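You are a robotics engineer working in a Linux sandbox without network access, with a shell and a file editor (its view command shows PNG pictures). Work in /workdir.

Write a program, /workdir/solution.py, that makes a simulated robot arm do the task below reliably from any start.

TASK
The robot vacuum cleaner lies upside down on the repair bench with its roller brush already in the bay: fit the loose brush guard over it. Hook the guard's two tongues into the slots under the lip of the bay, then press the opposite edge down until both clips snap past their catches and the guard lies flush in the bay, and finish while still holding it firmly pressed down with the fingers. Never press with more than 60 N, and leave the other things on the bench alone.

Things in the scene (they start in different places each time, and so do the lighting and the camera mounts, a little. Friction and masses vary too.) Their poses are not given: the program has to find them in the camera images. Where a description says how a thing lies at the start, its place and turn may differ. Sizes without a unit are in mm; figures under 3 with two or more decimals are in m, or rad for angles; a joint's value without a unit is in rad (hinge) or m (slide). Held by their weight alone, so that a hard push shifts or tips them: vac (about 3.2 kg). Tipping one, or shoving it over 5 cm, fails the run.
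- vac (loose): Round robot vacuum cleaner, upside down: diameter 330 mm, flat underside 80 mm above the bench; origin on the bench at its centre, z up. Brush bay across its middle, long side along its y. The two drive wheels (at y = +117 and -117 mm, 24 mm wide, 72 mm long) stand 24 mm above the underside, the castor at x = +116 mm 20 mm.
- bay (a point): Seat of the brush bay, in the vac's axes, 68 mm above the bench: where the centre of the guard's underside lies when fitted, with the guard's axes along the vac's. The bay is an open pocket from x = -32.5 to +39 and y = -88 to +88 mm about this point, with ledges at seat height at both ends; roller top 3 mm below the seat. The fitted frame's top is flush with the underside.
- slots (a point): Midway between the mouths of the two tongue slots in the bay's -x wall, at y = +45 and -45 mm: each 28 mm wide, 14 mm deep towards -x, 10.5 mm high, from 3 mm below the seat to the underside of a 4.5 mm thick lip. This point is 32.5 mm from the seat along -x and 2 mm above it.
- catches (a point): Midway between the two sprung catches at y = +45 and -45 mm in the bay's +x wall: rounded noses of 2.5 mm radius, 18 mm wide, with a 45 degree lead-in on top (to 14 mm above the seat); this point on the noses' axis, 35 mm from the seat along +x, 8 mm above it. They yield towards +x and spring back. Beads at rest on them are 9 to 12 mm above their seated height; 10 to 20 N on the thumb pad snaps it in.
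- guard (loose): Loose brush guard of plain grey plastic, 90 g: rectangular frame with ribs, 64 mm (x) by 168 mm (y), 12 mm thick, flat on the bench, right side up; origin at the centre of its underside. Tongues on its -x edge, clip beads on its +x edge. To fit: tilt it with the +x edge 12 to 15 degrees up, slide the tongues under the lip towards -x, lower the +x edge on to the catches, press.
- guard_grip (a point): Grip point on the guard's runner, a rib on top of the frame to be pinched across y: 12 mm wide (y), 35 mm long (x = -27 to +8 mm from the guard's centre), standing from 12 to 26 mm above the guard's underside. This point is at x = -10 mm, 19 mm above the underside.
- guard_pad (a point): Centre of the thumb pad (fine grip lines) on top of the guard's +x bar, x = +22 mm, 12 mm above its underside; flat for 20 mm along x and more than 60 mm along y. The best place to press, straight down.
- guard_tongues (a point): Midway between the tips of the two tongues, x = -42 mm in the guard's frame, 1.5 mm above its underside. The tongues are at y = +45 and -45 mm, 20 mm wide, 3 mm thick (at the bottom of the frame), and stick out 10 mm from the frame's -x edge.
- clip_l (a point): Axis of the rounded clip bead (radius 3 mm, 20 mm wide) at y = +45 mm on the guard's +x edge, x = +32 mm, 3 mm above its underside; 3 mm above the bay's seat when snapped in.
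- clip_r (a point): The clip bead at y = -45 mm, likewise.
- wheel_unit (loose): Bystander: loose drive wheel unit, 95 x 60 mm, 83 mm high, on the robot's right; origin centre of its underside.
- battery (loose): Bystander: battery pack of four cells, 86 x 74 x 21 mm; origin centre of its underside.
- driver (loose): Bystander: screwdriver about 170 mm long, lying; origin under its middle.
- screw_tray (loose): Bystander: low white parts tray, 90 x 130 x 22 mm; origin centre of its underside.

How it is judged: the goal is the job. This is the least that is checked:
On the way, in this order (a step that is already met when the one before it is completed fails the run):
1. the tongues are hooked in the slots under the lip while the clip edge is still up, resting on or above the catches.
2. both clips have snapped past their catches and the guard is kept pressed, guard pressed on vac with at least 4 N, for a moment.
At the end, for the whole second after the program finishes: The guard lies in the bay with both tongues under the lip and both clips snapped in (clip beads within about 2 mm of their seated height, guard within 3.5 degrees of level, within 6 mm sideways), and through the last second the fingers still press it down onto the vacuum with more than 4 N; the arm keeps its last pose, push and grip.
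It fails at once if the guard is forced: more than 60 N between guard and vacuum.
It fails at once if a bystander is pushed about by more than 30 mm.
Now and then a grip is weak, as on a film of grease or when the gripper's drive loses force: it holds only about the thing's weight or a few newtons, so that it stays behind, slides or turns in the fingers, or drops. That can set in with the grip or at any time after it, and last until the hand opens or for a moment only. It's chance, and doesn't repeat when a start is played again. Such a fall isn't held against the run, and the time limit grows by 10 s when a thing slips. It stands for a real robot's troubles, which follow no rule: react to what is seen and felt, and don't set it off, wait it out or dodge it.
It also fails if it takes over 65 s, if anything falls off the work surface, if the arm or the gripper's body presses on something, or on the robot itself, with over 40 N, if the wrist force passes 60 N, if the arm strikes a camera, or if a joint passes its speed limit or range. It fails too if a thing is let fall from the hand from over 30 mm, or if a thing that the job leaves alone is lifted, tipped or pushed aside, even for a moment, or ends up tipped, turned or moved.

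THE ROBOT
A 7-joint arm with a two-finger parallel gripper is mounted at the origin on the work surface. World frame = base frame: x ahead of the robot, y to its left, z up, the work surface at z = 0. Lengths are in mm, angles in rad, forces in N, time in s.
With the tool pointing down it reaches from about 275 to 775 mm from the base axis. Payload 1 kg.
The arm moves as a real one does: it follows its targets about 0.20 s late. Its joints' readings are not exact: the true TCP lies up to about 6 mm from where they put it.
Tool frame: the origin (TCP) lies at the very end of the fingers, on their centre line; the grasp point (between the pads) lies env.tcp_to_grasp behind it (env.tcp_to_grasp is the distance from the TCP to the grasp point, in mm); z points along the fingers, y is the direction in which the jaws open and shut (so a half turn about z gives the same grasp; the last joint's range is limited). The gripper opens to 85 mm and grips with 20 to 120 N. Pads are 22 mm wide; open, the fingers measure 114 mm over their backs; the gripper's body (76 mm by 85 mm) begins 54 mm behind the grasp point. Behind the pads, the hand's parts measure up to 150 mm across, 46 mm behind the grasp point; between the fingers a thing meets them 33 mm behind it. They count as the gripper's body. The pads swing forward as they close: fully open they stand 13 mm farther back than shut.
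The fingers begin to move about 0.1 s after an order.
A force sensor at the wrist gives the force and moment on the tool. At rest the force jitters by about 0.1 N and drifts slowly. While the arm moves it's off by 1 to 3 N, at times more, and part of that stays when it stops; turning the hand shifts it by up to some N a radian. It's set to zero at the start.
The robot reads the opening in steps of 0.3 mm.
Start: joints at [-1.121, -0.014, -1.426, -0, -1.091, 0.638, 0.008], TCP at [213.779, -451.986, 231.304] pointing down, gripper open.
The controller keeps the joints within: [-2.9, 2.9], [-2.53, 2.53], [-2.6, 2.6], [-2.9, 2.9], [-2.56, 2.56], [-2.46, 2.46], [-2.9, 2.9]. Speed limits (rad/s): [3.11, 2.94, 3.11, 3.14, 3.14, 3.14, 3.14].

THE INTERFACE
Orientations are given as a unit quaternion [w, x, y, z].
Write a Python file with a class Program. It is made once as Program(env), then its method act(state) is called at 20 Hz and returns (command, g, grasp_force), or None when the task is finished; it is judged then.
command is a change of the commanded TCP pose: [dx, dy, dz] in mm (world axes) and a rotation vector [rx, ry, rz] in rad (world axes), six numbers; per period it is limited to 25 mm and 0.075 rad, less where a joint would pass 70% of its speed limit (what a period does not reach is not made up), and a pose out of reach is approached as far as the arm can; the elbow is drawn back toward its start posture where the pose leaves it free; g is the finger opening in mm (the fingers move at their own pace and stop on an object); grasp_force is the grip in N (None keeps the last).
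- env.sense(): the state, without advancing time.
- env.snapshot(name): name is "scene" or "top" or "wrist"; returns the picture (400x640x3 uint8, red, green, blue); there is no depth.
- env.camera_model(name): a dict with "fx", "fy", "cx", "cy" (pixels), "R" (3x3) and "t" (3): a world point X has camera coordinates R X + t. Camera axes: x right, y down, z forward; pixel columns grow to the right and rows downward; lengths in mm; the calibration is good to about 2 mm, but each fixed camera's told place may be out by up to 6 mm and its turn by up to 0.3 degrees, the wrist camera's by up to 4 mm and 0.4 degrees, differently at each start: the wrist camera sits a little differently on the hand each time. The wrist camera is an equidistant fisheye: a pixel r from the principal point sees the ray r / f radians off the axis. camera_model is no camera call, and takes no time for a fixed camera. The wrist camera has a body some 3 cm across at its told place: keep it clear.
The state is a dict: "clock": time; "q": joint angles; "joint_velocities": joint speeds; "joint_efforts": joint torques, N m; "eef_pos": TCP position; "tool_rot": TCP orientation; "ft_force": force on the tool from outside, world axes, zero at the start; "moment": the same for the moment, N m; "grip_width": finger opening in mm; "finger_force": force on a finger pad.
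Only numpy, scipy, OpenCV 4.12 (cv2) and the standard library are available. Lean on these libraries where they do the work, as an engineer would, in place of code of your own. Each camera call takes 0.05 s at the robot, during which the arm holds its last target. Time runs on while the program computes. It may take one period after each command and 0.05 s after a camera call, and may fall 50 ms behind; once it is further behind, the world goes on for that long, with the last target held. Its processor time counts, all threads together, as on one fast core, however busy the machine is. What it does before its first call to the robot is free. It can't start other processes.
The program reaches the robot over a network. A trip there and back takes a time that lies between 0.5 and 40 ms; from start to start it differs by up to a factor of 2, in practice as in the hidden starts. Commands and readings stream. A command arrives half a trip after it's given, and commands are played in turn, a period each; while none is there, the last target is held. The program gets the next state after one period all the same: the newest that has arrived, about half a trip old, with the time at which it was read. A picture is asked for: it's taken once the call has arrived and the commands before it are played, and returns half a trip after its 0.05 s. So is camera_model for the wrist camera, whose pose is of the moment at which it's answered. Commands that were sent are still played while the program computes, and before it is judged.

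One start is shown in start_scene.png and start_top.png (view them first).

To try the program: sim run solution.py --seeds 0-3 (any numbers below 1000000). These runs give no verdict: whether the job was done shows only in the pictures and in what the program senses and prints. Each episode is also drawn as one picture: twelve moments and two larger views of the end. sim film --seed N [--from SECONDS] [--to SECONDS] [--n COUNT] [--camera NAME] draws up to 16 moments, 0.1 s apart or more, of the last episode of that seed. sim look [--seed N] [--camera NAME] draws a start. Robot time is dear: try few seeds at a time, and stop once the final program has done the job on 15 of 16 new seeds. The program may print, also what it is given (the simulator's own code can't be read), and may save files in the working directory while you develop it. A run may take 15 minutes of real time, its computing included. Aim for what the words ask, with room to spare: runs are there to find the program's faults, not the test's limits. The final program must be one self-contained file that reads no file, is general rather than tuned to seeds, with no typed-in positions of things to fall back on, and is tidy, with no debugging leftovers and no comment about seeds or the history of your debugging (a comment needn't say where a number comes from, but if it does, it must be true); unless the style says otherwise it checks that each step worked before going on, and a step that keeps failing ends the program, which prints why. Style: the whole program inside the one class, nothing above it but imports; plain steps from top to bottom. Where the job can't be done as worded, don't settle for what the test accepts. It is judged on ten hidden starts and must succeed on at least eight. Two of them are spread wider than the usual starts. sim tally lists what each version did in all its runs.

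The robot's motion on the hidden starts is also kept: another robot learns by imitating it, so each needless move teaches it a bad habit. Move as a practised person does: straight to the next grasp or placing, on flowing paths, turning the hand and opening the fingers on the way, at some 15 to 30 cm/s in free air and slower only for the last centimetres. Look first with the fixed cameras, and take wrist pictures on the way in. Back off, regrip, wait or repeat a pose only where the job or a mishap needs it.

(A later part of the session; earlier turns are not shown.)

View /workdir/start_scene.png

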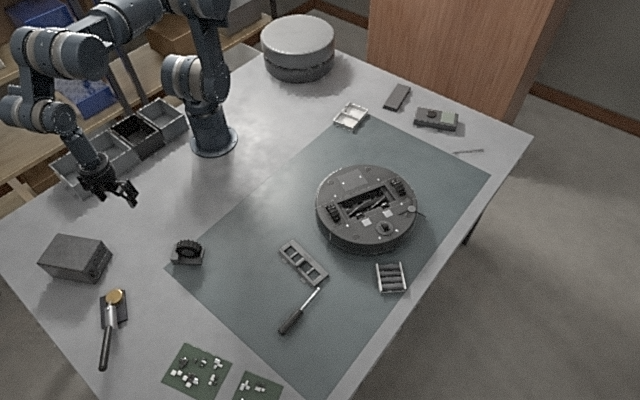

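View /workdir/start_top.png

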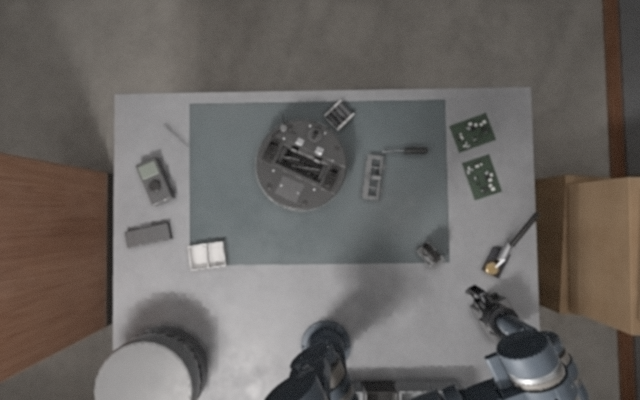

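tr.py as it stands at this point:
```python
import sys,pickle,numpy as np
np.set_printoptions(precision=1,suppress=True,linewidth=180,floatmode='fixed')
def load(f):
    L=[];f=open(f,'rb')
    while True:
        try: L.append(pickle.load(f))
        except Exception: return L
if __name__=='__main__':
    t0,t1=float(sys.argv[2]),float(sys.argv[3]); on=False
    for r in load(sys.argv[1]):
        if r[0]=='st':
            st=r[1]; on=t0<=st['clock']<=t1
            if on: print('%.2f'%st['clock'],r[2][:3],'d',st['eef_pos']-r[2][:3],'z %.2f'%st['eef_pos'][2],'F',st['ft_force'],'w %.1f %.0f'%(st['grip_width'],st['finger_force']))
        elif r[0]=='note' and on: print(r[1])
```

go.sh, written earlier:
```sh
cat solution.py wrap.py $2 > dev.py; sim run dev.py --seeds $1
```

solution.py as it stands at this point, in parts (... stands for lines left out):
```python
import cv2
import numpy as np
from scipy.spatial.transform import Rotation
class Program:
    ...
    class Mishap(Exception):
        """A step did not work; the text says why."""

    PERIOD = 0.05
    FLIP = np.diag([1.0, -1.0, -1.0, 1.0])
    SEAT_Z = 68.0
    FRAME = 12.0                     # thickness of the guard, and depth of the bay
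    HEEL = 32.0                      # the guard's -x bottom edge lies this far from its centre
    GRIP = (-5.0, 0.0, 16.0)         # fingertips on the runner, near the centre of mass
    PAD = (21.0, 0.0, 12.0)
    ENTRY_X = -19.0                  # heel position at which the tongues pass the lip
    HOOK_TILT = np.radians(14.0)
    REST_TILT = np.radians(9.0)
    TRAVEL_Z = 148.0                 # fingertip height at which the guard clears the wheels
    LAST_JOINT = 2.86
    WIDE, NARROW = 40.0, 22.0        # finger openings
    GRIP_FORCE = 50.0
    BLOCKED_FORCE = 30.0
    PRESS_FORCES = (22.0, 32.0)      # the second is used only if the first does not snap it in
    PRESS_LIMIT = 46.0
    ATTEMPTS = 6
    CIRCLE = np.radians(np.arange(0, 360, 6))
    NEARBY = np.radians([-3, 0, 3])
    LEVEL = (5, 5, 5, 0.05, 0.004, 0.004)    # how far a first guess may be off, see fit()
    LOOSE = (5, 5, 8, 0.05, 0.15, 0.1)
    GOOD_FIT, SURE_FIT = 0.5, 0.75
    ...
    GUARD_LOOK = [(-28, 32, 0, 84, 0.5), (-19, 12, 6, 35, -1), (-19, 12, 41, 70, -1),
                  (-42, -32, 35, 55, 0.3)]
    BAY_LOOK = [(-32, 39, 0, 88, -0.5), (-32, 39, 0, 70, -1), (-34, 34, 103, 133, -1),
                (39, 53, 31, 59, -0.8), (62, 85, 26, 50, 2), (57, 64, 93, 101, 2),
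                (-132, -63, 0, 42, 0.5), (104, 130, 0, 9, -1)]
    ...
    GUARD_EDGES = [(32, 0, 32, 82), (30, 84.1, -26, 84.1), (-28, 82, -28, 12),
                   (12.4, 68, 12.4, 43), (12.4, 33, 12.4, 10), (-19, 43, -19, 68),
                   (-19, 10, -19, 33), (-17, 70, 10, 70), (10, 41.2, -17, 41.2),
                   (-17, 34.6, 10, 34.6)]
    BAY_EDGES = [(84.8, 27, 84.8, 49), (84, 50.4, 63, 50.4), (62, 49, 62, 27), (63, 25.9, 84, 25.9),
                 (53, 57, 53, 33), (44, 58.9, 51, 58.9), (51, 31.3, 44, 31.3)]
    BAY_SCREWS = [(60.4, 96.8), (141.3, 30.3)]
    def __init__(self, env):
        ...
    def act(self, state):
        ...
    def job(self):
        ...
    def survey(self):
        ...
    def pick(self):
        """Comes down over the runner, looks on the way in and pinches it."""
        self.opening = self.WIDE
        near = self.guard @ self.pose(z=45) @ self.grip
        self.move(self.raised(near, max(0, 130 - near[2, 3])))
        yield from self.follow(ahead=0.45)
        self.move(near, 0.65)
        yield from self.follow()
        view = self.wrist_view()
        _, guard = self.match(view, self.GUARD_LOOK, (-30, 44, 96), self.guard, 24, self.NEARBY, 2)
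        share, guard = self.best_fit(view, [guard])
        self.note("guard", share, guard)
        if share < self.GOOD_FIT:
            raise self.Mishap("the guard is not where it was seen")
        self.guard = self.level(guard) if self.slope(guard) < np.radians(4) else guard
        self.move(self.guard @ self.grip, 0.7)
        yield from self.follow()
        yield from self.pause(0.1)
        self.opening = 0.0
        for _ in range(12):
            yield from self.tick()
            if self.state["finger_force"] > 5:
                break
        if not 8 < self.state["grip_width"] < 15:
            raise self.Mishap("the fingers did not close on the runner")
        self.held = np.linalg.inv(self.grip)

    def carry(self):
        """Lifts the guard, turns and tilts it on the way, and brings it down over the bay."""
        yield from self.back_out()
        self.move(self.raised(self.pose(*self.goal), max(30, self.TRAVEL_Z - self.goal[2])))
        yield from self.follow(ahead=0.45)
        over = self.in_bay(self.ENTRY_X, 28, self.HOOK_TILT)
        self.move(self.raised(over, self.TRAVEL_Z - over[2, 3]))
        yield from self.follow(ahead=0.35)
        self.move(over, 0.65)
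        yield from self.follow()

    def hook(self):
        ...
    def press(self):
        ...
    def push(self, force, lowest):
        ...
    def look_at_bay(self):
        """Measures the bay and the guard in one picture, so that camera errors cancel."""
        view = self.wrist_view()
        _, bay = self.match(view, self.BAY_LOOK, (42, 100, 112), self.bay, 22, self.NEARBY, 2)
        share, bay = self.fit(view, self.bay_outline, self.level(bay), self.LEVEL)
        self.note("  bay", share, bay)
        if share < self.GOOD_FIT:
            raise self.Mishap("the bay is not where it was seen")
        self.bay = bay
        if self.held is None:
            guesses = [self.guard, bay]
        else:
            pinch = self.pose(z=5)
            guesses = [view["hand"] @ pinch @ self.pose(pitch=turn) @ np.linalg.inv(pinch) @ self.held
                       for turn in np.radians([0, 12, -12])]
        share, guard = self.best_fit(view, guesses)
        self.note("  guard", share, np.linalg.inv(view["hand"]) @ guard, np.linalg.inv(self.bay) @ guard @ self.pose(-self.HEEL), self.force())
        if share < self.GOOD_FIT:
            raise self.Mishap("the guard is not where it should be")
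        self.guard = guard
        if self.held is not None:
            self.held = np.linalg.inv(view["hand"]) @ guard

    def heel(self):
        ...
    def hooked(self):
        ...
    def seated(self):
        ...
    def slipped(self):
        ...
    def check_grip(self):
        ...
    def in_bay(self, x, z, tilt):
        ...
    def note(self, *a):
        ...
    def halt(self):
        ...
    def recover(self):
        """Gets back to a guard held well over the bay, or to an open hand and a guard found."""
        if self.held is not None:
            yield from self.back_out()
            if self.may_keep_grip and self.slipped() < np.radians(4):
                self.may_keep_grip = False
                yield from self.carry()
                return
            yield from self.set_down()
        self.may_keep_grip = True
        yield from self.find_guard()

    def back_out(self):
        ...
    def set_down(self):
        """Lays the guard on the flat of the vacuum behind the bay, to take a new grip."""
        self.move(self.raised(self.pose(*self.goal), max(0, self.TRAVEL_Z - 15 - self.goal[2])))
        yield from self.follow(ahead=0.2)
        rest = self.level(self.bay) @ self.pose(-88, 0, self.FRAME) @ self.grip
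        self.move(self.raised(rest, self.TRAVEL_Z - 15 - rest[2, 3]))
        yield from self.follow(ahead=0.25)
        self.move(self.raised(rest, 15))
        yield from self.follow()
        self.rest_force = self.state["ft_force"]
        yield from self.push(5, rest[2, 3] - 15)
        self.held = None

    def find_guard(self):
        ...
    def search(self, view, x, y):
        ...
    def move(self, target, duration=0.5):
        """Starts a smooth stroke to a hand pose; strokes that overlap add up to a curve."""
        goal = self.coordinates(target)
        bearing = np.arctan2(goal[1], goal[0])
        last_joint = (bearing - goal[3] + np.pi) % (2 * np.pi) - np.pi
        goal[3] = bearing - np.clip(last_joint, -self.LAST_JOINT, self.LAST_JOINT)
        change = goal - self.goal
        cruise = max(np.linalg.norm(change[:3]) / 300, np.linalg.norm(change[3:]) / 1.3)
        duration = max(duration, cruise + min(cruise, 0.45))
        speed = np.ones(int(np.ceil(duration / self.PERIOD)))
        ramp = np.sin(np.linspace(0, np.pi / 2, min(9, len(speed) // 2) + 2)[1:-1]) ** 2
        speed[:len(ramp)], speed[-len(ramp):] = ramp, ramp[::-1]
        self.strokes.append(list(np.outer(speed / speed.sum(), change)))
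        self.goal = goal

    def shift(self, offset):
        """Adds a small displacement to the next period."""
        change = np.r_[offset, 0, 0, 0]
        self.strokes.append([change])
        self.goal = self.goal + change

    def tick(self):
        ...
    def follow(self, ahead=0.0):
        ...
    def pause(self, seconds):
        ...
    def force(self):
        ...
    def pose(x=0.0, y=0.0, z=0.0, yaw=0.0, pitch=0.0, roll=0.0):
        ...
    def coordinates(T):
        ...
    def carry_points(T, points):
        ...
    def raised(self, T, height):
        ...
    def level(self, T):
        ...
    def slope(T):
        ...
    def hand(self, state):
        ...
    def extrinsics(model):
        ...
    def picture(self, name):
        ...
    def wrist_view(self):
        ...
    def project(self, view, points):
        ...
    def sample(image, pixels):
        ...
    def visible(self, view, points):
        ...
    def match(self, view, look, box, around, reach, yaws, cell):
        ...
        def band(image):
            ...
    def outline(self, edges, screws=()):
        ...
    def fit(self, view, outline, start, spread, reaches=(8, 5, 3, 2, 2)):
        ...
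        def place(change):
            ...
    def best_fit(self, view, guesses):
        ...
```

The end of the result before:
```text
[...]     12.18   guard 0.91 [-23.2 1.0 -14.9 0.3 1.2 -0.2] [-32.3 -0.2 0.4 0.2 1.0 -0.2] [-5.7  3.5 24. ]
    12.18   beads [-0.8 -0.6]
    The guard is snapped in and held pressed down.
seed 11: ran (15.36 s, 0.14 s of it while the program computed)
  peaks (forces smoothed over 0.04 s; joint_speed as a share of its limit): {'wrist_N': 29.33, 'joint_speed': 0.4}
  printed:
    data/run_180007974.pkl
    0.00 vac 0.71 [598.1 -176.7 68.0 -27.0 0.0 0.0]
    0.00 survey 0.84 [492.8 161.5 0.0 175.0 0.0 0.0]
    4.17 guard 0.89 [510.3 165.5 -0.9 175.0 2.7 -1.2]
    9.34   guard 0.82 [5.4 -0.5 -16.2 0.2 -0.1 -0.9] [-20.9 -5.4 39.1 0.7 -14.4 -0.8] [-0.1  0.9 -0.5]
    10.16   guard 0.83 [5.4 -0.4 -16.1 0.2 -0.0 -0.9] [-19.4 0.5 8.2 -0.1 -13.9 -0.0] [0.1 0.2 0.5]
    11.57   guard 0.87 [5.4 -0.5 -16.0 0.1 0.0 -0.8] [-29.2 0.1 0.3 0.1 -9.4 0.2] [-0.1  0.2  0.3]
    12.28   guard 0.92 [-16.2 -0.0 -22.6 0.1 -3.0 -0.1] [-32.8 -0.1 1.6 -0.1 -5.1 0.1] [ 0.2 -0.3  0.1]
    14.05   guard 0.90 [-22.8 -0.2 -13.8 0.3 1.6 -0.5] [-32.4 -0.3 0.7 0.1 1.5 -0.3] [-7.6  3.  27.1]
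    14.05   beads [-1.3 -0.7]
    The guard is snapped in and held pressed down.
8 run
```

```bash
cd /workdir; sim film --seed 8 --from 6 --to 18.5 --n 16 --camera wrist; python3 tr.py data/run_179967661.pkl 6.5 9.8 | awk 'NR%2'; python3 tr.py data/run_179813175.pkl 6 11; python3 tr.py data/run_180007974.pkl 3.6 6 | awk 'NR%2'
```

View /workdir/pics/part_2_8.png

```text
picture: /workdir/pics/part_2_8.png
6.54 [ 584.6 -178.0  118.3] d [ 0.3  0.4 21.6] z 139.86 F [ 4.4  0.1 -0.2] w 9.2 49
6.71   bay 0.82 [582.7 -174.6 72.2 16.2 -0.0 0.0]
6.64 [ 584.6 -178.0  118.3] d [ 2.6 -0.3 15.1] z 133.37 F [5.0 0.8 0.1] w 9.2 49
6.81 [ 584.6 -178.0  120.5] d [0.1 0.4 1.5] z 122.00 F [ 4.4  0.4 -0.9] w 9.2 49
6.91 [ 584.6 -178.0  125.5] d [ 0.0  0.1 -5.2] z 120.37 F [ 5.1  0.6 -0.5] w 9.2 49
7.01 [ 583.9 -178.1  130.6] d [  0.6   0.1 -10.2] z 120.35 F [ 5.1  0.8 -0.4] w 9.2 49
7.11 [ 576.4 -180.0  132.8] d [  8.0   1.7 -12.3] z 120.49 F [ 5.1  0.8 -0.7] w 9.2 49
7.21 [ 557.9 -184.6  133.0] d [ 24.9   7.2 -10.4] z 122.62 F [ 4.5  0.6 -0.9] w 9.2 49
7.31 [ 532.4 -190.8  133.0] d [45.9 13.0 -5.8] z 127.24 F [ 6.1  1.4 -0.8] w 9.2 49
7.41 [ 509.5 -196.5  132.8] d [55.2 13.1 -2.2] z 130.56 F [ 4.3  0.4 -0.8] w 9.2 49
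7.51 [ 496.4 -199.7  130.1] d [47.8 10.2  1.9] z 131.96 F [5.6 1.0 0.6] w 9.2 49
7.61 [ 493.3 -200.5  124.1] d [29.9  5.5  8.4] z 132.50 F [ 4.7  1.6 -0.7] w 9.2 49
7.71 [ 493.3 -200.5  118.1] d [15.5  0.9 14.8] z 132.90 F [ 3.9  1.3 -0.6] w 9.2 49
7.81 [ 493.3 -200.5  115.4] d [ 8.6 -1.2 15.3] z 130.67 F [5.6 0.6 0.2] w 9.2 49
7.91 [ 493.3 -200.5  115.0] d [ 3.6 -0.7 10.6] z 125.58 F [ 5.4  0.5 -1.0] w 9.2 49
8.01 [ 493.3 -200.5  114.6] d [ 0.4 -0.0  6.9] z 121.48 F [ 4.8  1.0 -0.4] w 9.2 49
8.11 [ 493.3 -200.5  114.2] d [-0.2 -0.0  4.6] z 118.85 F [ 4.7  0.8 -0.5] w 9.2 49
8.21 [ 493.3 -200.5  113.9] d [-0.4 -0.0  3.3] z 117.16 F [ 5.0  0.2 -0.8] w 9.2 49
8.31 [ 493.3 -200.5  113.5] d [-0.6  0.0  2.5] z 115.95 F [ 5.2  0.7 -0.8] w 9.2 49
8.41 [ 493.3 -200.5  113.1] d [-0.5 -0.0  2.0] z 115.14 F [4.7 0.7 0.3] w 9.2 49
8.51 [ 493.3 -200.5  112.8] d [-0.6 -0.1  1.9] z 114.68 F [3.4 0.9 2.0] w 9.2 49
8.61 [ 493.3 -200.5  112.5] d [-0.5 -0.2  1.8] z 114.33 F [2.8 0.7 3.4] w 9.2 50
8.71 [ 493.3 -200.5  112.5] d [-0.4 -0.3  1.5] z 114.00 F [2.1 0.5 4.5] w 9.2 50
8.81 [ 493.3 -200.5  112.5] d [-0.4 -0.3  1.2] z 113.69 F [1.6 0.6 5.8] w 9.2 50
8.91 [ 493.3 -200.5  114.8] d [ 0.7 -0.7 -1.4] z 113.34 F [ 5.6  1.0 -0.1] w 19.9 0
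9.01 [ 490.2 -201.3  125.7] d [  3.8   0.1 -12.6] z 113.03 F [5.4 1.0 0.1] w 34.8 0
9.11 [ 477.8 -204.4  146.9] d [ 16.2   3.2 -33.9] z 113.02 F [5.4 1.0 0.1] w 40.1 0
9.21 [ 459.2 -209.0  167.7] d [ 30.5   9.4 -52.4] z 115.31 F [ 5.3  1.2 -2.2] w 40.1 0
9.31 [ 446.8 -212.1  178.0] d [ 33.9  11.6 -47.8] z 130.21 F [ 5.8  1.3 -0.6] w 40.1 0
9.41 [ 443.6 -212.9  180.0] d [ 26.4   7.2 -27.1] z 152.93 F [ 5.4  0.8 -0.1] w 40.1 0
9.51 [ 443.6 -212.9  180.0] d [16.2  2.3 -8.6] z 171.39 F [4.3 1.5 1.0] w 40.1 0
9.68 found 0.83 [493.3 -199.3 83.1 16.3 -1.2 -0.5]
9.79 [ 446.4 -212.1  177.7] d [-1.3 -0.7  1.2] z 178.92 F [5.4 0.6 0.3] w 40.1 0
6.02 [488.7 110.9 118.3] d [ 1.7 -1.8 18.1] z 136.33 F [-2.2 -0.8 -1.9] w 10.5 52
6.07 [488.7 110.9 118.1] d [ 1.5 -1.6 14.5] z 132.56 F [-1.6 -1.7 -1.5] w 10.5 52
6.18   bay 0.88 [493.0 113.9 69.1 -12.7 0.0 0.0]
6.18   guard 0.78 [5.6 -0.0 -15.1 -0.1 -0.5 0.1] [-24.1 -5.2 37.3 0.4 -14.8 0.2] [-0.1 -0.7  0.4]
6.12 [489.0 111.0 117.9] d [ 0.8 -1.6 11.0] z 128.92 F [-1.9 -1.0 -2.3] w 10.5 52
6.23 [489.9 111.3 117.4] d [-0.8 -1.7  5.2] z 122.58 F [-2.2 -1.3 -2.1] w 10.5 52
6.28 [491.4 111.8 116.2] d [-2.4 -2.1  4.9] z 121.17 F [-2.2 -1.2 -2.1] w 10.5 52
6.33 [493.3 112.4 114.5] d [-4.1 -2.4  5.9] z 120.37 F [-2.2 -1.3 -1.8] w 10.5 52
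6.38 [494.8 112.9 112.1] d [-5.4 -2.7  7.6] z 119.64 F [-2.0 -1.1 -1.5] w 10.5 52
6.43 [495.7 113.2 109.2] d [-6.1 -2.8  9.0] z 118.23 F [-2.1 -0.8 -1.4] w 10.5 52
6.48 [496.0 113.3 106.2] d [-6.1 -2.7  9.7] z 115.93 F [-1.7 -1.6 -1.7] w 10.5 52
6.53 [496.0 113.3 103.4] d [-5.3 -2.4 10.2] z 113.60 F [-2.0 -1.2 -2.2] w 10.5 52
6.58 [496.0 113.3 101.0] d [-3.8 -1.8 10.6] z 111.60 F [-1.9 -1.5 -1.7] w 10.5 52
6.63 [496.0 113.3  99.1] d [-2.3 -1.2 10.6] z 109.73 F [-1.5 -1.2 -1.7] w 10.5 52
6.68 [496.0 113.3  98.0] d [-1.5 -0.8  9.7] z 107.65 F [-1.4 -1.0 -1.4] w 10.5 52
6.73 [496.0 113.3  97.4] d [-1.2 -0.6  8.3] z 105.66 F [-2.1 -1.6 -1.4] w 10.5 52
6.78 [496.0 113.3  97.2] d [-0.6 -0.3  7.1] z 104.33 F [-2.3 -1.5 -1.8] w 10.5 52
6.83 [496.0 113.3  97.2] d [0.7 0.2 6.4] z 103.66 F [-1.8 -1.4 -2.0] w 10.5 52
6.88 [496.0 113.3  97.2] d [1.7 0.7 5.8] z 103.02 F [-1.7 -0.9 -1.8] w 10.5 52
6.99   bay 0.89 [493.0 113.8 69.4 -12.7 0.0 -0.0]
6.99   guard 0.81 [5.5 -0.0 -15.1 -0.2 -0.3 0.1] [-17.6 1.2 11.4 0.1 -14.0 0.1] [-0.1  0.2  0.3]
6.93 [496.0 113.3  97.1] d [1.7 0.7 4.9] z 102.02 F [-1.9 -1.1 -1.9] w 10.5 52
7.04 [496.0 113.2  96.8] d [0.8 0.5 3.0] z 99.77 F [-2.0 -1.1 -1.8] w 10.5 52
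7.09 [496.0 113.2  96.1] d [0.5 0.4 3.1] z 99.14 F [-2.3 -1.4 -1.7] w 10.5 52
7.14 [495.8 113.3  95.1] d [0.6 0.3 3.7] z 98.76 F [-2.1 -1.4 -1.8] w 10.5 52
7.19 [495.3 113.3  94.1] d [1.0 0.3 4.4] z 98.49 F [-2.0 -1.3 -1.5] w 10.5 52
7.24 [494.6 113.5  93.4] d [1.9 0.1 4.7] z 98.17 F [-2.1 -1.3 -1.6] w 10.5 52
7.29 [493.6 113.7  93.1] d [ 2.9 -0.4  4.6] z 97.63 F [-2.0 -1.5 -1.6] w 10.5 52
7.34 [492.4 114.0  93.0] d [ 4.0 -1.1  3.8] z 96.74 F [-2.2 -1.2 -1.3] w 10.5 52
7.39 [490.9 114.3  93.0] d [ 4.9 -1.9  2.5] z 95.44 F [-1.4 -1.9 -1.8] w 10.5 52
7.44 [489.5 114.6  93.0] d [ 5.4 -2.4  0.9] z 93.87 F [-2.0 -1.4 -1.3] w 10.5 52
7.49 [488.3 114.9  93.0] d [ 5.4 -2.7 -0.8] z 92.17 F [-1.2 -1.0 -1.7] w 10.5 52
7.54 [487.3 115.1  93.0] d [ 5.3 -2.6 -2.1] z 90.88 F [-2.2 -1.2 -1.9] w 10.5 52
7.59 [486.5 115.3  92.9] d [ 5.1 -2.2 -2.4] z 90.50 F [-1.9 -1.5 -2.2] w 10.5 52
7.64 [486.1 115.4  92.8] d [ 4.9 -1.6 -1.9] z 90.92 F [-1.6 -1.1 -2.1] w 10.5 52
7.69 [486.0 115.4  92.5] d [ 4.1 -1.1 -0.9] z 91.62 F [-2.1 -1.4 -1.8] w 10.5 52
7.74 [486.0 115.4  92.0] d [ 3.0 -0.8  0.3] z 92.31 F [-2.2 -1.1 -1.8] w 10.5 52
7.79 [486.1 115.4  91.4] d [ 2.1 -0.6  1.5] z 92.88 F [-2.4 -1.1 -1.5] w 10.5 52
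7.84 [486.2 115.4  90.7] d [ 1.7 -0.7  2.5] z 93.17 F [-1.9 -1.2 -1.5] w 10.5 52
7.89 [486.3 115.3  90.0] d [ 1.3 -0.7  3.1] z 93.08 F [-1.6 -1.3 -1.8] w 10.5 52
7.94 [486.4 115.3  89.4] d [-0.1 -0.6  3.4] z 92.83 F [-1.8 -1.2 -2.0] w 10.5 52
7.99 [486.5 115.3  88.9] d [-1.3 -0.0  3.6] z 92.48 F [-2.0 -1.1 -2.0] w 10.5 52
8.04 [486.5 115.3  88.6] d [-1.2  0.3  3.6] z 92.27 F [-1.7 -0.7 -1.6] w 10.5 52
8.09 [486.6 115.3  88.5] d [-0.6  0.3  3.5] z 92.01 F [-1.5 -1.1 -1.1] w 10.5 52
8.14 [486.6 115.3  88.5] d [0.1 0.0 3.1] z 91.55 F [-1.4 -1.1 -1.5] w 10.5 52
8.19 [486.6 115.3  88.5] d [ 0.5 -0.3  2.4] z 90.89 F [-1.4 -1.2 -1.3] w 10.5 52
8.24 [486.6 115.3  88.5] d [ 0.6 -0.6  1.7] z 90.13 F [-1.5 -1.2 -1.7] w 10.5 52
8.29 [486.6 115.3  88.5] d [ 0.4 -0.8  1.0] z 89.45 F [-1.4 -1.1 -1.6] w 10.5 52
8.40   bay 0.88 [492.8 113.6 69.6 -12.7 0.0 0.0]
8.40   guard 0.85 [5.6 -0.1 -15.1 -0.1 -0.3 0.1] [-29.9 -0.7 0.0 -0.1 -9.4 -0.1] [ 0.6 -0.2  0.7]
8.34 [486.6 115.3  88.5] d [ 0.1 -0.9  0.5] z 88.93 F [-1.5 -1.1 -1.4] w 10.5 52
8.45 [486.8 115.2  88.5] d [-0.8 -0.7  0.0] z 88.59 F [-1.4 -1.2 -1.4] w 10.5 52
8.50 [487.6 115.0  88.8] d [-1.8 -0.4 -0.2] z 88.68 F [-1.4 -1.1 -1.4] w 10.5 52
8.55 [489.3 114.6  89.5] d [-3.4  0.1 -0.6] z 88.85 F [-1.3 -1.0 -0.2] w 15.2 0
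8.60 [491.9 113.9  90.4] d [-6.0  0.9 -1.3] z 89.10 F [-1.5 -0.8 -0.2] w 21.5 0
8.65 [495.4 113.0  91.7] d [-9.4  1.8 -2.5] z 89.28 F [-1.5 -1.0 -0.4] w 22.0 0
8.70 [499.6 111.9  93.3] d [-13.1   2.8  -3.8] z 89.51 F [-1.4 -1.3 -0.4] w 22.0 0
8.75 [503.7 110.8  94.8] d [-16.3   3.7  -4.9] z 89.94 F [-1.8 -1.2 -0.4] w 22.0 0
8.80 [507.2 109.9  96.1] d [-18.1   4.2  -5.4] z 90.68 F [-1.9 -0.7 -0.2] w 22.0 0
8.85 [509.8 109.2  97.1] d [-18.1   4.2  -5.3] z 91.78 F [-2.0 -1.4 -0.3] w 22.0 0
8.90 [511.5 108.7  97.7] d [-16.3   3.8  -4.5] z 93.15 F [-1.5 -1.2 -0.2] w 22.0 0
8.95 [512.3 108.5  98.0] d [-13.0   3.0  -3.4] z 94.64 F [-1.5 -0.8  0.1] w 22.0 0
9.00 [512.6 108.4  98.1] d [-9.0  2.1 -2.1] z 96.03 F [-1.5 -1.5  0.1] w 22.0 0
9.12   bay 0.92 [492.8 113.4 68.8 -12.6 -0.0 0.0]
9.12   guard 0.85 [-16.8 0.1 -23.4 0.1 -5.0 0.3] [-31.9 -0.4 0.7 -0.1 -7.0 0.3] [0.1 0.5 0.1]
9.05 [512.6 108.4  97.3] d [-5.3  1.2 -0.2] z 97.10 F [-1.0 -1.3  0.5] w 22.0 0
9.17 [512.6 108.4  96.5] d [-0.2 -0.2  1.7] z 98.21 F [-0.8 -1.2  0.8] w 22.0 0
9.22 [512.6 108.4  95.7] d [ 0.2 -0.4  2.5] z 98.18 F [-0.8 -1.4  0.1] w 22.0 0
9.27 [512.6 108.4  94.9] d [-0.0 -0.5  3.1] z 97.97 F [-0.9 -1.3  0.5] w 22.0 0
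9.32 [512.6 108.4  94.1] d [-0.4 -0.4  3.5] z 97.61 F [-1.1 -1.4  0.5] w 22.0 0
9.37 [512.6 108.4  93.3] d [-0.6 -0.2  4.0] z 97.28 F [-1.1 -1.4  0.5] w 22.0 0
9.42 [512.6 108.4  92.5] d [-0.5 -0.1  4.5] z 96.97 F [-1.0 -1.3  0.4] w 22.0 0
9.47 [512.6 108.4  91.7] d [-0.4 -0.0  4.9] z 96.57 F [-1.1 -1.3  0.2] w 22.0 0
9.52 [512.6 108.4  90.9] d [-0.3 -0.0  5.2] z 96.07 F [-1.2 -1.6  0.2] w 22.0 0
9.57 [512.6 108.4  90.1] d [-0.3 -0.1  5.4] z 95.49 F [-1.1 -1.5  0.3] w 22.0 0
9.62 [512.6 108.4  89.3] d [-0.2 -0.1  5.6] z 94.92 F [-1.1 -1.5  0.6] w 22.0 0
9.67 [512.6 108.4  88.5] d [-0.2 -0.2  5.9] z 94.36 F [-1.1 -1.5  0.5] w 22.0 0
9.72 [512.6 108.4  87.7] d [ 0.3 -0.1  6.2] z 93.84 F [-0.8 -1.1  0.2] w 22.0 0
9.77 [512.6 108.4  86.9] d [1.0 0.0 6.5] z 93.36 F [-0.8 -1.6  0.4] w 22.0 0
9.82 [512.6 108.4  86.1] d [1.6 0.1 6.8] z 92.89 F [-1.1 -1.2  0.3] w 22.0 0
9.87 [512.6 108.4  85.3] d [1.7 0.1 6.8] z 92.14 F [-1.7 -1.0  3.9] w 22.0 2
9.92 [512.6 108.4  84.9] d [1.8 0.1 6.6] z 91.46 F [-2.0 -1.2 10.9] w 22.0 5
9.97 [512.6 108.4  84.3] d [1.9 0.1 6.5] z 90.88 F [-1.7 -2.2  9.3] w 22.0 5
10.02 [512.6 108.4  83.8] d [2.0 0.1 6.5] z 90.22 F [-0.9 -3.2  7.8] w 22.0 4
10.07 [512.6 108.4  83.1] d [2.2 0.1 6.3] z 89.43 F [ 0.1 -3.6  5.7] w 22.0 3
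10.12 [512.6 108.4  82.3] d [2.3 0.1 6.3] z 88.56 F [ 1.0 -2.7  3.0] w 22.0 2
10.17 [512.6 108.4  81.5] d [2.1 0.0 6.0] z 87.55 F [-0.8 -1.2  0.2] w 22.0 0
10.22 [512.6 108.4  80.7] d [ 1.1 -0.2  5.5] z 86.26 F [-0.9 -1.4  0.2] w 22.0 0
10.27 [512.6 108.4  79.9] d [ 0.5 -0.3  5.0] z 84.94 F [-1.1 -1.5 -0.4] w 22.0 0
10.32 [512.6 108.4  79.1] d [ 0.0 -0.4  4.6] z 83.76 F [-1.0 -1.4 -0.1] w 22.0 0
10.37 [512.6 108.4  79.0] d [ 0.1 -0.4  4.4] z 83.40 F [-4.6 -2.6 20.6] w 22.0 10
10.42 [512.6 108.4  78.8] d [ 0.1 -0.4  4.6] z 83.41 F [-4.7 -2.6 19.7] w 22.0 10
10.47 [512.6 108.4  78.7] d [ 0.2 -0.4  4.7] z 83.40 F [-5.9 -2.8 20.0] w 22.0 10
10.52 [512.6 108.4  78.7] d [ 0.2 -0.3  4.7] z 83.38 F [-6.9 -2.8 23.7] w 22.0 12
10.57 [512.6 108.4  78.7] d [ 0.2 -0.3  4.7] z 83.34 F [-7.8 -3.2 28.9] w 22.0 14
10.62 [512.6 108.4  78.7] d [ 0.2 -0.3  4.7] z 83.33 F [-8.1 -3.3 29.4] w 22.0 15
10.67 [512.6 108.4  78.7] d [ 0.2 -0.3  4.7] z 83.32 F [-8.4 -3.4 29.8] w 22.0 15
10.78   bay 0.89 [492.4 113.4 68.8 -12.5 -0.0 0.0]
10.78   guard 0.93 [-21.6 0.5 -14.7 0.2 1.1 0.0] [-32.5 -0.3 0.4 0.0 1.1 0.0] [-7.4 -2.2 30.6]
10.78   beads [-0.8 -0.9]
10.72 [512.6 108.4  78.7] d [ 0.2 -0.3  4.7] z 83.32 F [-8.4 -3.4 30.6] w 22.0 15
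3.61 [492.6 150.0 119.6] d [-19.4 -44.1  22.5] z 142.14 F [-0.3  1.9  0.7] w 40.1 0
3.71 [496.3 158.0 100.9] d [-14.2 -33.8  36.9] z 137.86 F [-0.9  3.1  0.8] w 40.1 0
3.81 [497.7 160.8  81.2] d [ -8.0 -21.0  48.1] z 129.32 F [-0.2  2.7  0.0] w 40.1 0
3.91 [497.8 161.1  67.2] d [ -4.1 -10.5  47.6] z 114.79 F [-0.6  3.2 -1.0] w 40.1 0
4.01 [497.8 161.1  61.5] d [ 1.2 -3.6 37.9] z 99.37 F [0.1 2.8 0.1] w 40.1 0
4.17 guard 0.89 [510.3 165.5 -0.9 175.0 2.7 -1.2]
4.22 [498.2 161.2  59.8] d [-1.1 -1.7  8.1] z 67.92 F [-1.1  2.5 -0.3] w 40.1 0
4.33 [500.3 161.6  54.5] d [-2.8 -1.9  9.5] z 64.00 F [-0.9  1.8 -0.4] w 40.1 0
4.42 [504.1 162.5  44.4] d [-5.2 -2.1 18.3] z 62.62 F [-0.6  2.1  0.4] w 40.1 0
4.53 [509.0 163.6  31.7] d [-8.5 -2.6 26.8] z 58.54 F [-0.9  2.6  0.7] w 40.1 0
4.62 [512.8 164.5  21.6] d [-10.4  -2.9  27.9] z 49.55 F [-1.6  2.4  1.0] w 40.1 0
4.72 [514.9 165.0  16.3] d [-10.6  -2.7  20.4] z 36.69 F [-1.4  2.2 -0.5] w 40.1 0
4.83 [515.3 165.1  15.1] d [-7.7 -1.7 10.4] z 25.52 F [-1.0  2.4 -0.3] w 40.1 0
4.92 [515.3 165.1  15.1] d [-4.2 -0.6  3.8] z 18.87 F [-0.7  2.4 -0.2] w 40.1 0
5.03 [515.3 165.1  15.1] d [-2.1  0.2  1.2] z 16.34 F [-0.9  2.0 -0.1] w 40.1 0
5.12 [515.3 165.1  15.1] d [-0.8  0.4  1.0] z 16.12 F [-1.2  2.4  0.4] w 36.4 0
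5.22 [515.3 165.1  15.1] d [-0.0  0.1  1.3] z 16.35 F [-0.9  2.1  0.1] w 21.7 0
5.33 [515.3 165.1  15.5] d [0.5 0.0 1.2] z 16.63 F [-3.4  2.4  6.7] w 10.5 53
5.42 [515.3 165.1  19.9] d [ 0.6  0.0 -3.3] z 16.62 F [-3.0  2.0  7.6] w 10.5 53
5.53 [515.3 165.1  32.4] d [  0.8  -0.0 -15.8] z 16.65 F [-1.4  2.3  0.9] w 10.5 52
5.62 [515.3 165.1  53.8] d [  1.2   0.0 -36.6] z 17.22 F [-0.7  2.3 -1.0] w 10.5 52
5.72 [515.3 165.1  81.6] d [ -1.4  -0.9 -58.5] z 23.07 F [-1.4  1.3 -2.1] w 10.5 52
5.83 [515.5 164.3 109.3] d [ -1.8  -0.2 -68.7] z 40.57 F [-1.3  1.4 -2.4] w 10.5 52
5.92 [516.4 160.9 130.7] d [ -0.8   3.8 -63.7] z 67.01 F [-0.1  2.6 -1.5] w 10.5 52
```

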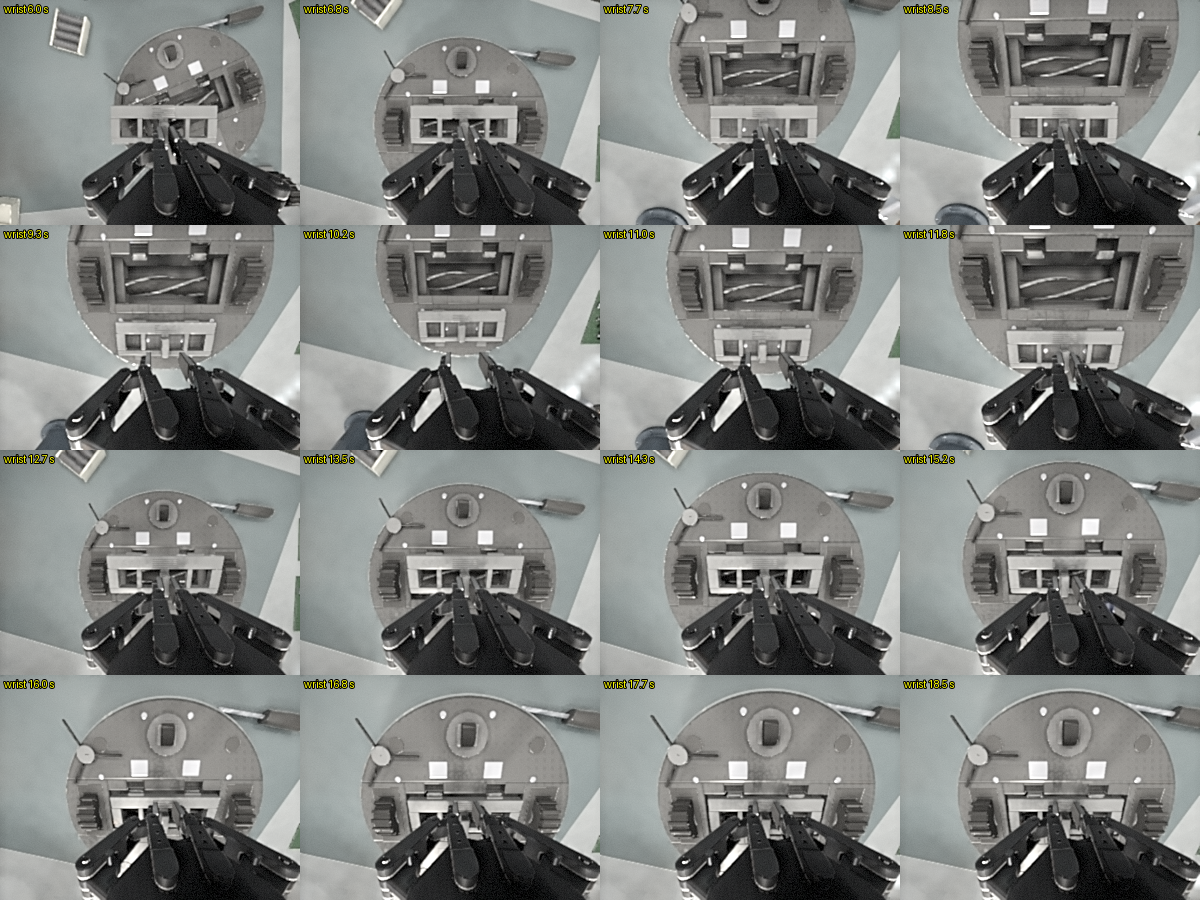

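```bash
cd /workdir; python3 - <<'E'
s=open('solution.py').read()
def rep(a,b):
    global s
    assert s.count(a)==1,(a,s.count(a)); s=s.replace(a,b)
rep('''        bearing = np.arctan2(goal[1], goal[0])
        last_joint = (bearing - goal[3] + np.pi) % (2 * np.pi) - np.pi
        goal[3] = bearing - np.clip(last_joint, -self.LAST_JOINT, self.LAST_JOINT)
''','''        goal[3] = self.reachable_yaw(goal)
''')
rep('''    def shift(self''','''    def reachable_yaw(self, goal):
        """The yaw within the last joint's range that is nearest to the one wanted.

        What is missing at the end of the range, the guard makes up as the fingers close on it.
        """
        bearing = np.arctan2(goal[1], goal[0])
        wanted = goal[3] + 2 * np.pi * np.array([-1, 0, 1])
        reached = np.clip(wanted, bearing - self.LAST_JOINT, bearing + self.LAST_JOINT)
        return reached[np.argmin(np.abs(wanted - reached) + 0.02 * np.abs(reached - self.goal[3]))]

    def shift(self''')
rep('''        self.move(near, 0.65)
        yield from self.follow()''','''        self.move(near, 0.65)
        yield from self.follow(ahead=0.15)''')
rep('''        self.move(over, 0.65)
        yield from self.follow()''','''        self.move(over, 0.65)
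        yield from self.follow(ahead=0.1)''')
rep("self.guard, 24, self.NEARBY","self.guard, 32, self.NEARBY")
rep("self.bay, 22, self.NEARBY","self.bay, 28, self.NEARBY")
rep("GRIP = (-5.0, 0.0, 16.0) ","GRIP = (-5.0, 0.0, 15.0) ")
rep('''            yield from self.set_down()
        self.may_keep_grip = True
        yield from self.find_guard()
''','''            yield from self.set_down()
        else:
            yield from self.find_guard()
        self.may_keep_grip = True
''')
rep('''        rest = self.level(self.bay) @ self.pose(-88, 0, self.FRAME) @ self.grip
''','''        rest = self.level(self.bay) @ self.pose(-88, 0, self.FRAME) @ np.linalg.inv(self.held)
''')
rep('''        self.move(self.raised(rest, 15))
        yield from self.follow()
        self.rest_force = self.state["ft_force"]
        yield from self.push(5, rest[2, 3] - 15)
        self.held = None
''','''        self.move(self.raised(rest, 8))
        yield from self.follow()
        yield from self.push(8, rest[2, 3] - 15)
        self.held = None
        self.opening = self.WIDE
        yield from self.pause(0.15)
''')
open('solution.py','w').write(s)
E
cat > drop.py <<'E'

Logged = Program
class Program(Logged):
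    """Dev only: opens the fingers for a moment when the hand comes within DIST of the bay."""
    left=None
    def act(s,st):
        r=Logged.act(s,st)
        if s.left is None and s.held is not None:
            if not hasattr(s,'dist'):
                s.dist=DISTS[int(abs(s.bay[1,3])*10+time.time()*1000)%len(DISTS)]
            if np.hypot(*(st['eef_pos'][:2]-s.bay[:2,3]))<s.dist: s.left=2; s.note('INJECT',s.dist,st['eef_pos'])
        if s.left:
            s.left-=1; r=(r[0],20.0,r[2])
        return r
E
cp drop.py d1.py; echo "DISTS=[150]" >> d1.py; sh go.sh 12-15 d1.py | grep -v -e '  bay' -e drawn
```

```text
seed 12: ran (19.67 s, 0.4 s of it while the program computed)
  peaks (forces smoothed over 0.04 s; joint_speed as a share of its limit): {'wrist_N': 31.74, 'joint_speed': 0.39}
  printed:
    data/run_180857131.pkl
    0.00 vac 0.60 [437.5 241.2 68.0 -19.0 0.0 0.0]
    0.00 survey 0.82 [555.2 -60.4 0.0 -131.0 0.0 0.0]
    2.57 guard 0.98 [561.7 -65.2 3.1 -131.1 0.3 -0.1]
    Attempt 1: the guard slipped out of the fingers.
    5.18 found 0.91 [556.8 -65.4 3.6 -131.2 -4.9 0.9]
    5.80 guard 0.92 [557.1 -65.6 2.0 -131.1 -1.4 0.0]
    8.70 INJECT 150 [495.1 110.1 152.9]
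    Attempt 2: the guard slipped out of the fingers.
    9.77 found 0.58 [482.3 150.4 101.9 -52.7 18.4 3.4]
    10.99 guard 0.79 [487.6 144.1 99.5 -52.7 20.1 3.3]
    13.55   guard 0.83 [5.2 1.2 -16.8 -0.0 2.0 -0.3] [-19.7 -0.5 35.9 -0.7 -11.5 -0.4] [-0.1  0.1  0. ]
    14.37   guard 0.81 [5.3 1.1 -16.6 -0.2 1.9 0.0] [-18.4 0.1 10.4 -0.1 -14.3 0.3] [0.3 0.1 0.3]
    15.78   guard 0.81 [5.3 1.2 -16.7 -0.2 1.8 0.4] [-30.4 -1.1 0.2 -0.1 -9.4 0.1] [-0.6  0.1  1.6]
    16.50   guard 0.89 [-15.6 0.8 -22.4 -0.3 -4.6 1.5] [-31.9 0.1 0.7 -0.6 -7.1 1.4] [ 0.1  0.5 -0. ]
    18.37   guard 0.94 [-20.1 1.1 -10.6 0.1 0.8 0.7] [-32.5 -0.2 0.3 -0.1 0.7 0.7] [-8.3 -3.4 30.2]
    18.37   beads [ 0. -1.]
    The guard is snapped in and held pressed down.
seed 13: ran (15.34 s, 0.24 s of it while the program computed)
  peaks (forces smoothed over 0.04 s; joint_speed as a share of its limit): {'wrist_N': 31.51, 'joint_speed': 0.39}
  printed:
    data/run_180856603.pkl
    0.00 vac 0.65 [508.6 220.1 68.0 -14.0 0.0 0.0]
    0.00 survey 0.84 [576.2 -82.0 0.0 -15.0 0.0 0.0]
    2.57 guard 0.99 [575.0 -85.5 3.6 -15.6 -1.0 -0.1]
    5.17 INJECT 150 [542.   78.6 154.1]
    Attempt 1: the guard slipped out of the fingers.
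    6.23 found 0.86 [539.6 138.1 93.3 -17.0 14.6 0.3]
    7.01 guard 0.86 [540.1 137.7 93.4 -17.1 13.4 0.4]
    9.22   guard 0.77 [4.7 -1.3 -16.7 0.1 2.3 -0.6] [-17.9 -0.9 36.9 0.3 -11.0 -0.7] [ 0.1  0.4 -0.6]
    10.04   guard 0.79 [4.8 -1.3 -16.6 0.1 2.3 -0.5] [-18.2 0.1 11.0 -0.1 -14.1 0.2] [0.  0.1 0. ]
    11.46   guard 0.84 [4.7 -1.4 -16.7 0.0 2.6 -0.4] [-29.7 -0.4 0.5 -0.2 -9.1 -0.0] [0.3 0.2 0.1]
    12.18   guard 0.84 [-15.5 0.9 -23.5 0.3 -5.6 0.0] [-31.7 -0.1 -0.9 0.0 -8.2 -0.0] [0.4 0.3 0.6]
    14.03   guard 0.93 [-20.9 0.8 -11.6 0.3 0.1 -0.2] [-32.4 0.0 -0.7 0.1 0.1 -0.2] [-9.  -3.3 30. ]
    14.03   beads [-1.  -0.7]
    The guard is snapped in and held pressed down.
seed 14: ran (17.19 s, 0.32 s of it while the program computed)
  peaks (forces smoothed over 0.04 s; joint_speed as a share of its limit): {'wrist_N': 30.61, 'joint_speed': 0.45}
  printed:
    data/run_180857973.pkl
    0.00 vac 0.53 [604.6 297.1 68.0 22.0 0.0 0.0]
    0.00 survey 0.84 [656.4 -102.2 0.0 -163.0 0.0 0.0]
    2.83 guard 0.98 [666.3 -105.6 3.0 -163.3 0.4 -0.2]
    6.48 INJECT 150 [631.8 153.7 153.9]
    Attempt 1: the guard slipped out of the fingers.
    7.55 found 0.78 [629.3 185.2 99.6 -24.0 -17.6 5.9]
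    8.54 guard 0.82 [629.6 185.7 99.9 -24.2 -18.2 6.4]
    11.11   guard 0.91 [4.3 -0.0 -16.6 0.0 0.4 -0.3] [-20.9 -3.6 37.5 1.0 -13.7 -0.5] [ 0.5 -0.1  0. ]
    11.93   guard 0.94 [4.3 -0.1 -16.6 -0.0 0.3 -0.3] [-19.8 0.6 8.1 -0.0 -14.0 0.1] [-0.1 -0.  -0.8]
    13.35   guard 0.94 [4.3 -0.0 -16.6 -0.0 0.3 -0.1] [-29.5 0.2 0.2 0.1 -9.4 0.1] [-0.7 -0.2 -0.1]
    14.07   guard 0.99 [-15.8 0.2 -23.6 -0.3 -5.6 0.7] [-31.9 0.2 -0.3 -0.4 -7.7 0.8] [ 0.1  0.7 -0.1]
    15.88   guard 0.98 [-21.4 0.0 -13.1 -0.0 -0.5 0.3] [-32.4 0.0 -1.3 -0.1 -0.6 0.4] [-9.2 -4.3 28.3]
    15.88   beads [-0.4 -0.9]
    The guard is snapped in and held pressed down.
seed 15: ran (23.05 s, 0.18 s of it while the program computed)
  peaks (forces smoothed over 0.04 s; joint_speed as a share of its limit): {'wrist_N': 31.75, 'joint_speed': 0.34}
  printed:
    data/run_180856956.pkl
    0.00 vac 0.70 [486.2 -172.0 68.0 -26.0 0.0 0.0]
    0.00 survey 0.80 [476.7 216.0 0.0 -159.0 0.0 0.0]
    4.17 guard 0.94 [483.9 209.4 0.7 -159.0 0.2 0.0]
    7.92 INJECT 150 [491.6 -25.5 153.3]
    Attempt 1: the guard slipped out of the fingers.
    8.99 found 0.93 [488.5 76.7 2.1 52.8 2.4 0.8]
    10.11 guard 0.70 [488.1 76.5 0.3 52.8 -1.8 -0.2]
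    Attempt 2: the guard slipped out of the fingers.
    12.82 found 0.96 [475.9 67.4 3.5 56.1 -4.9 -0.6]
    13.43 guard 0.79 [475.7 67.2 -1.1 56.2 -0.3 -0.8]
    16.90   guard 0.75 [4.9 4.6 -10.8 -0.1 0.0 0.3] [-22.8 1.9 48.4 0.8 -14.4 0.4] [-0.6  0.  -1.2]
    17.76   guard 0.80 [4.7 4.5 -10.9 -0.2 0.2 0.2] [-20.4 -0.6 6.4 -0.3 -13.8 -0.1] [-0.3  0.3 -0.6]
    19.18   guard 0.92 [4.8 4.6 -10.9 -0.2 -0.0 0.4] [-29.5 0.2 0.3 0.1 -9.6 0.2] [-0.6  0.4  0.9]
    19.88   guard 0.91 [-14.7 1.5 -21.4 -0.1 -4.6 0.6] [-31.9 -0.4 1.0 0.2 -6.7 0.5] [-0.1  0.1 -0.9]
    21.75   guard 0.96 [-21.1 0.3 -11.2 0.3 0.4 -0.4] [-32.5 -0.1 -0.3 0.3 0.4 -0.4] [-7.3  3.3 30.1]
    21.75   beads [-1.1 -0.5]
    The guard is snapped in and held pressed down.
4 run
```

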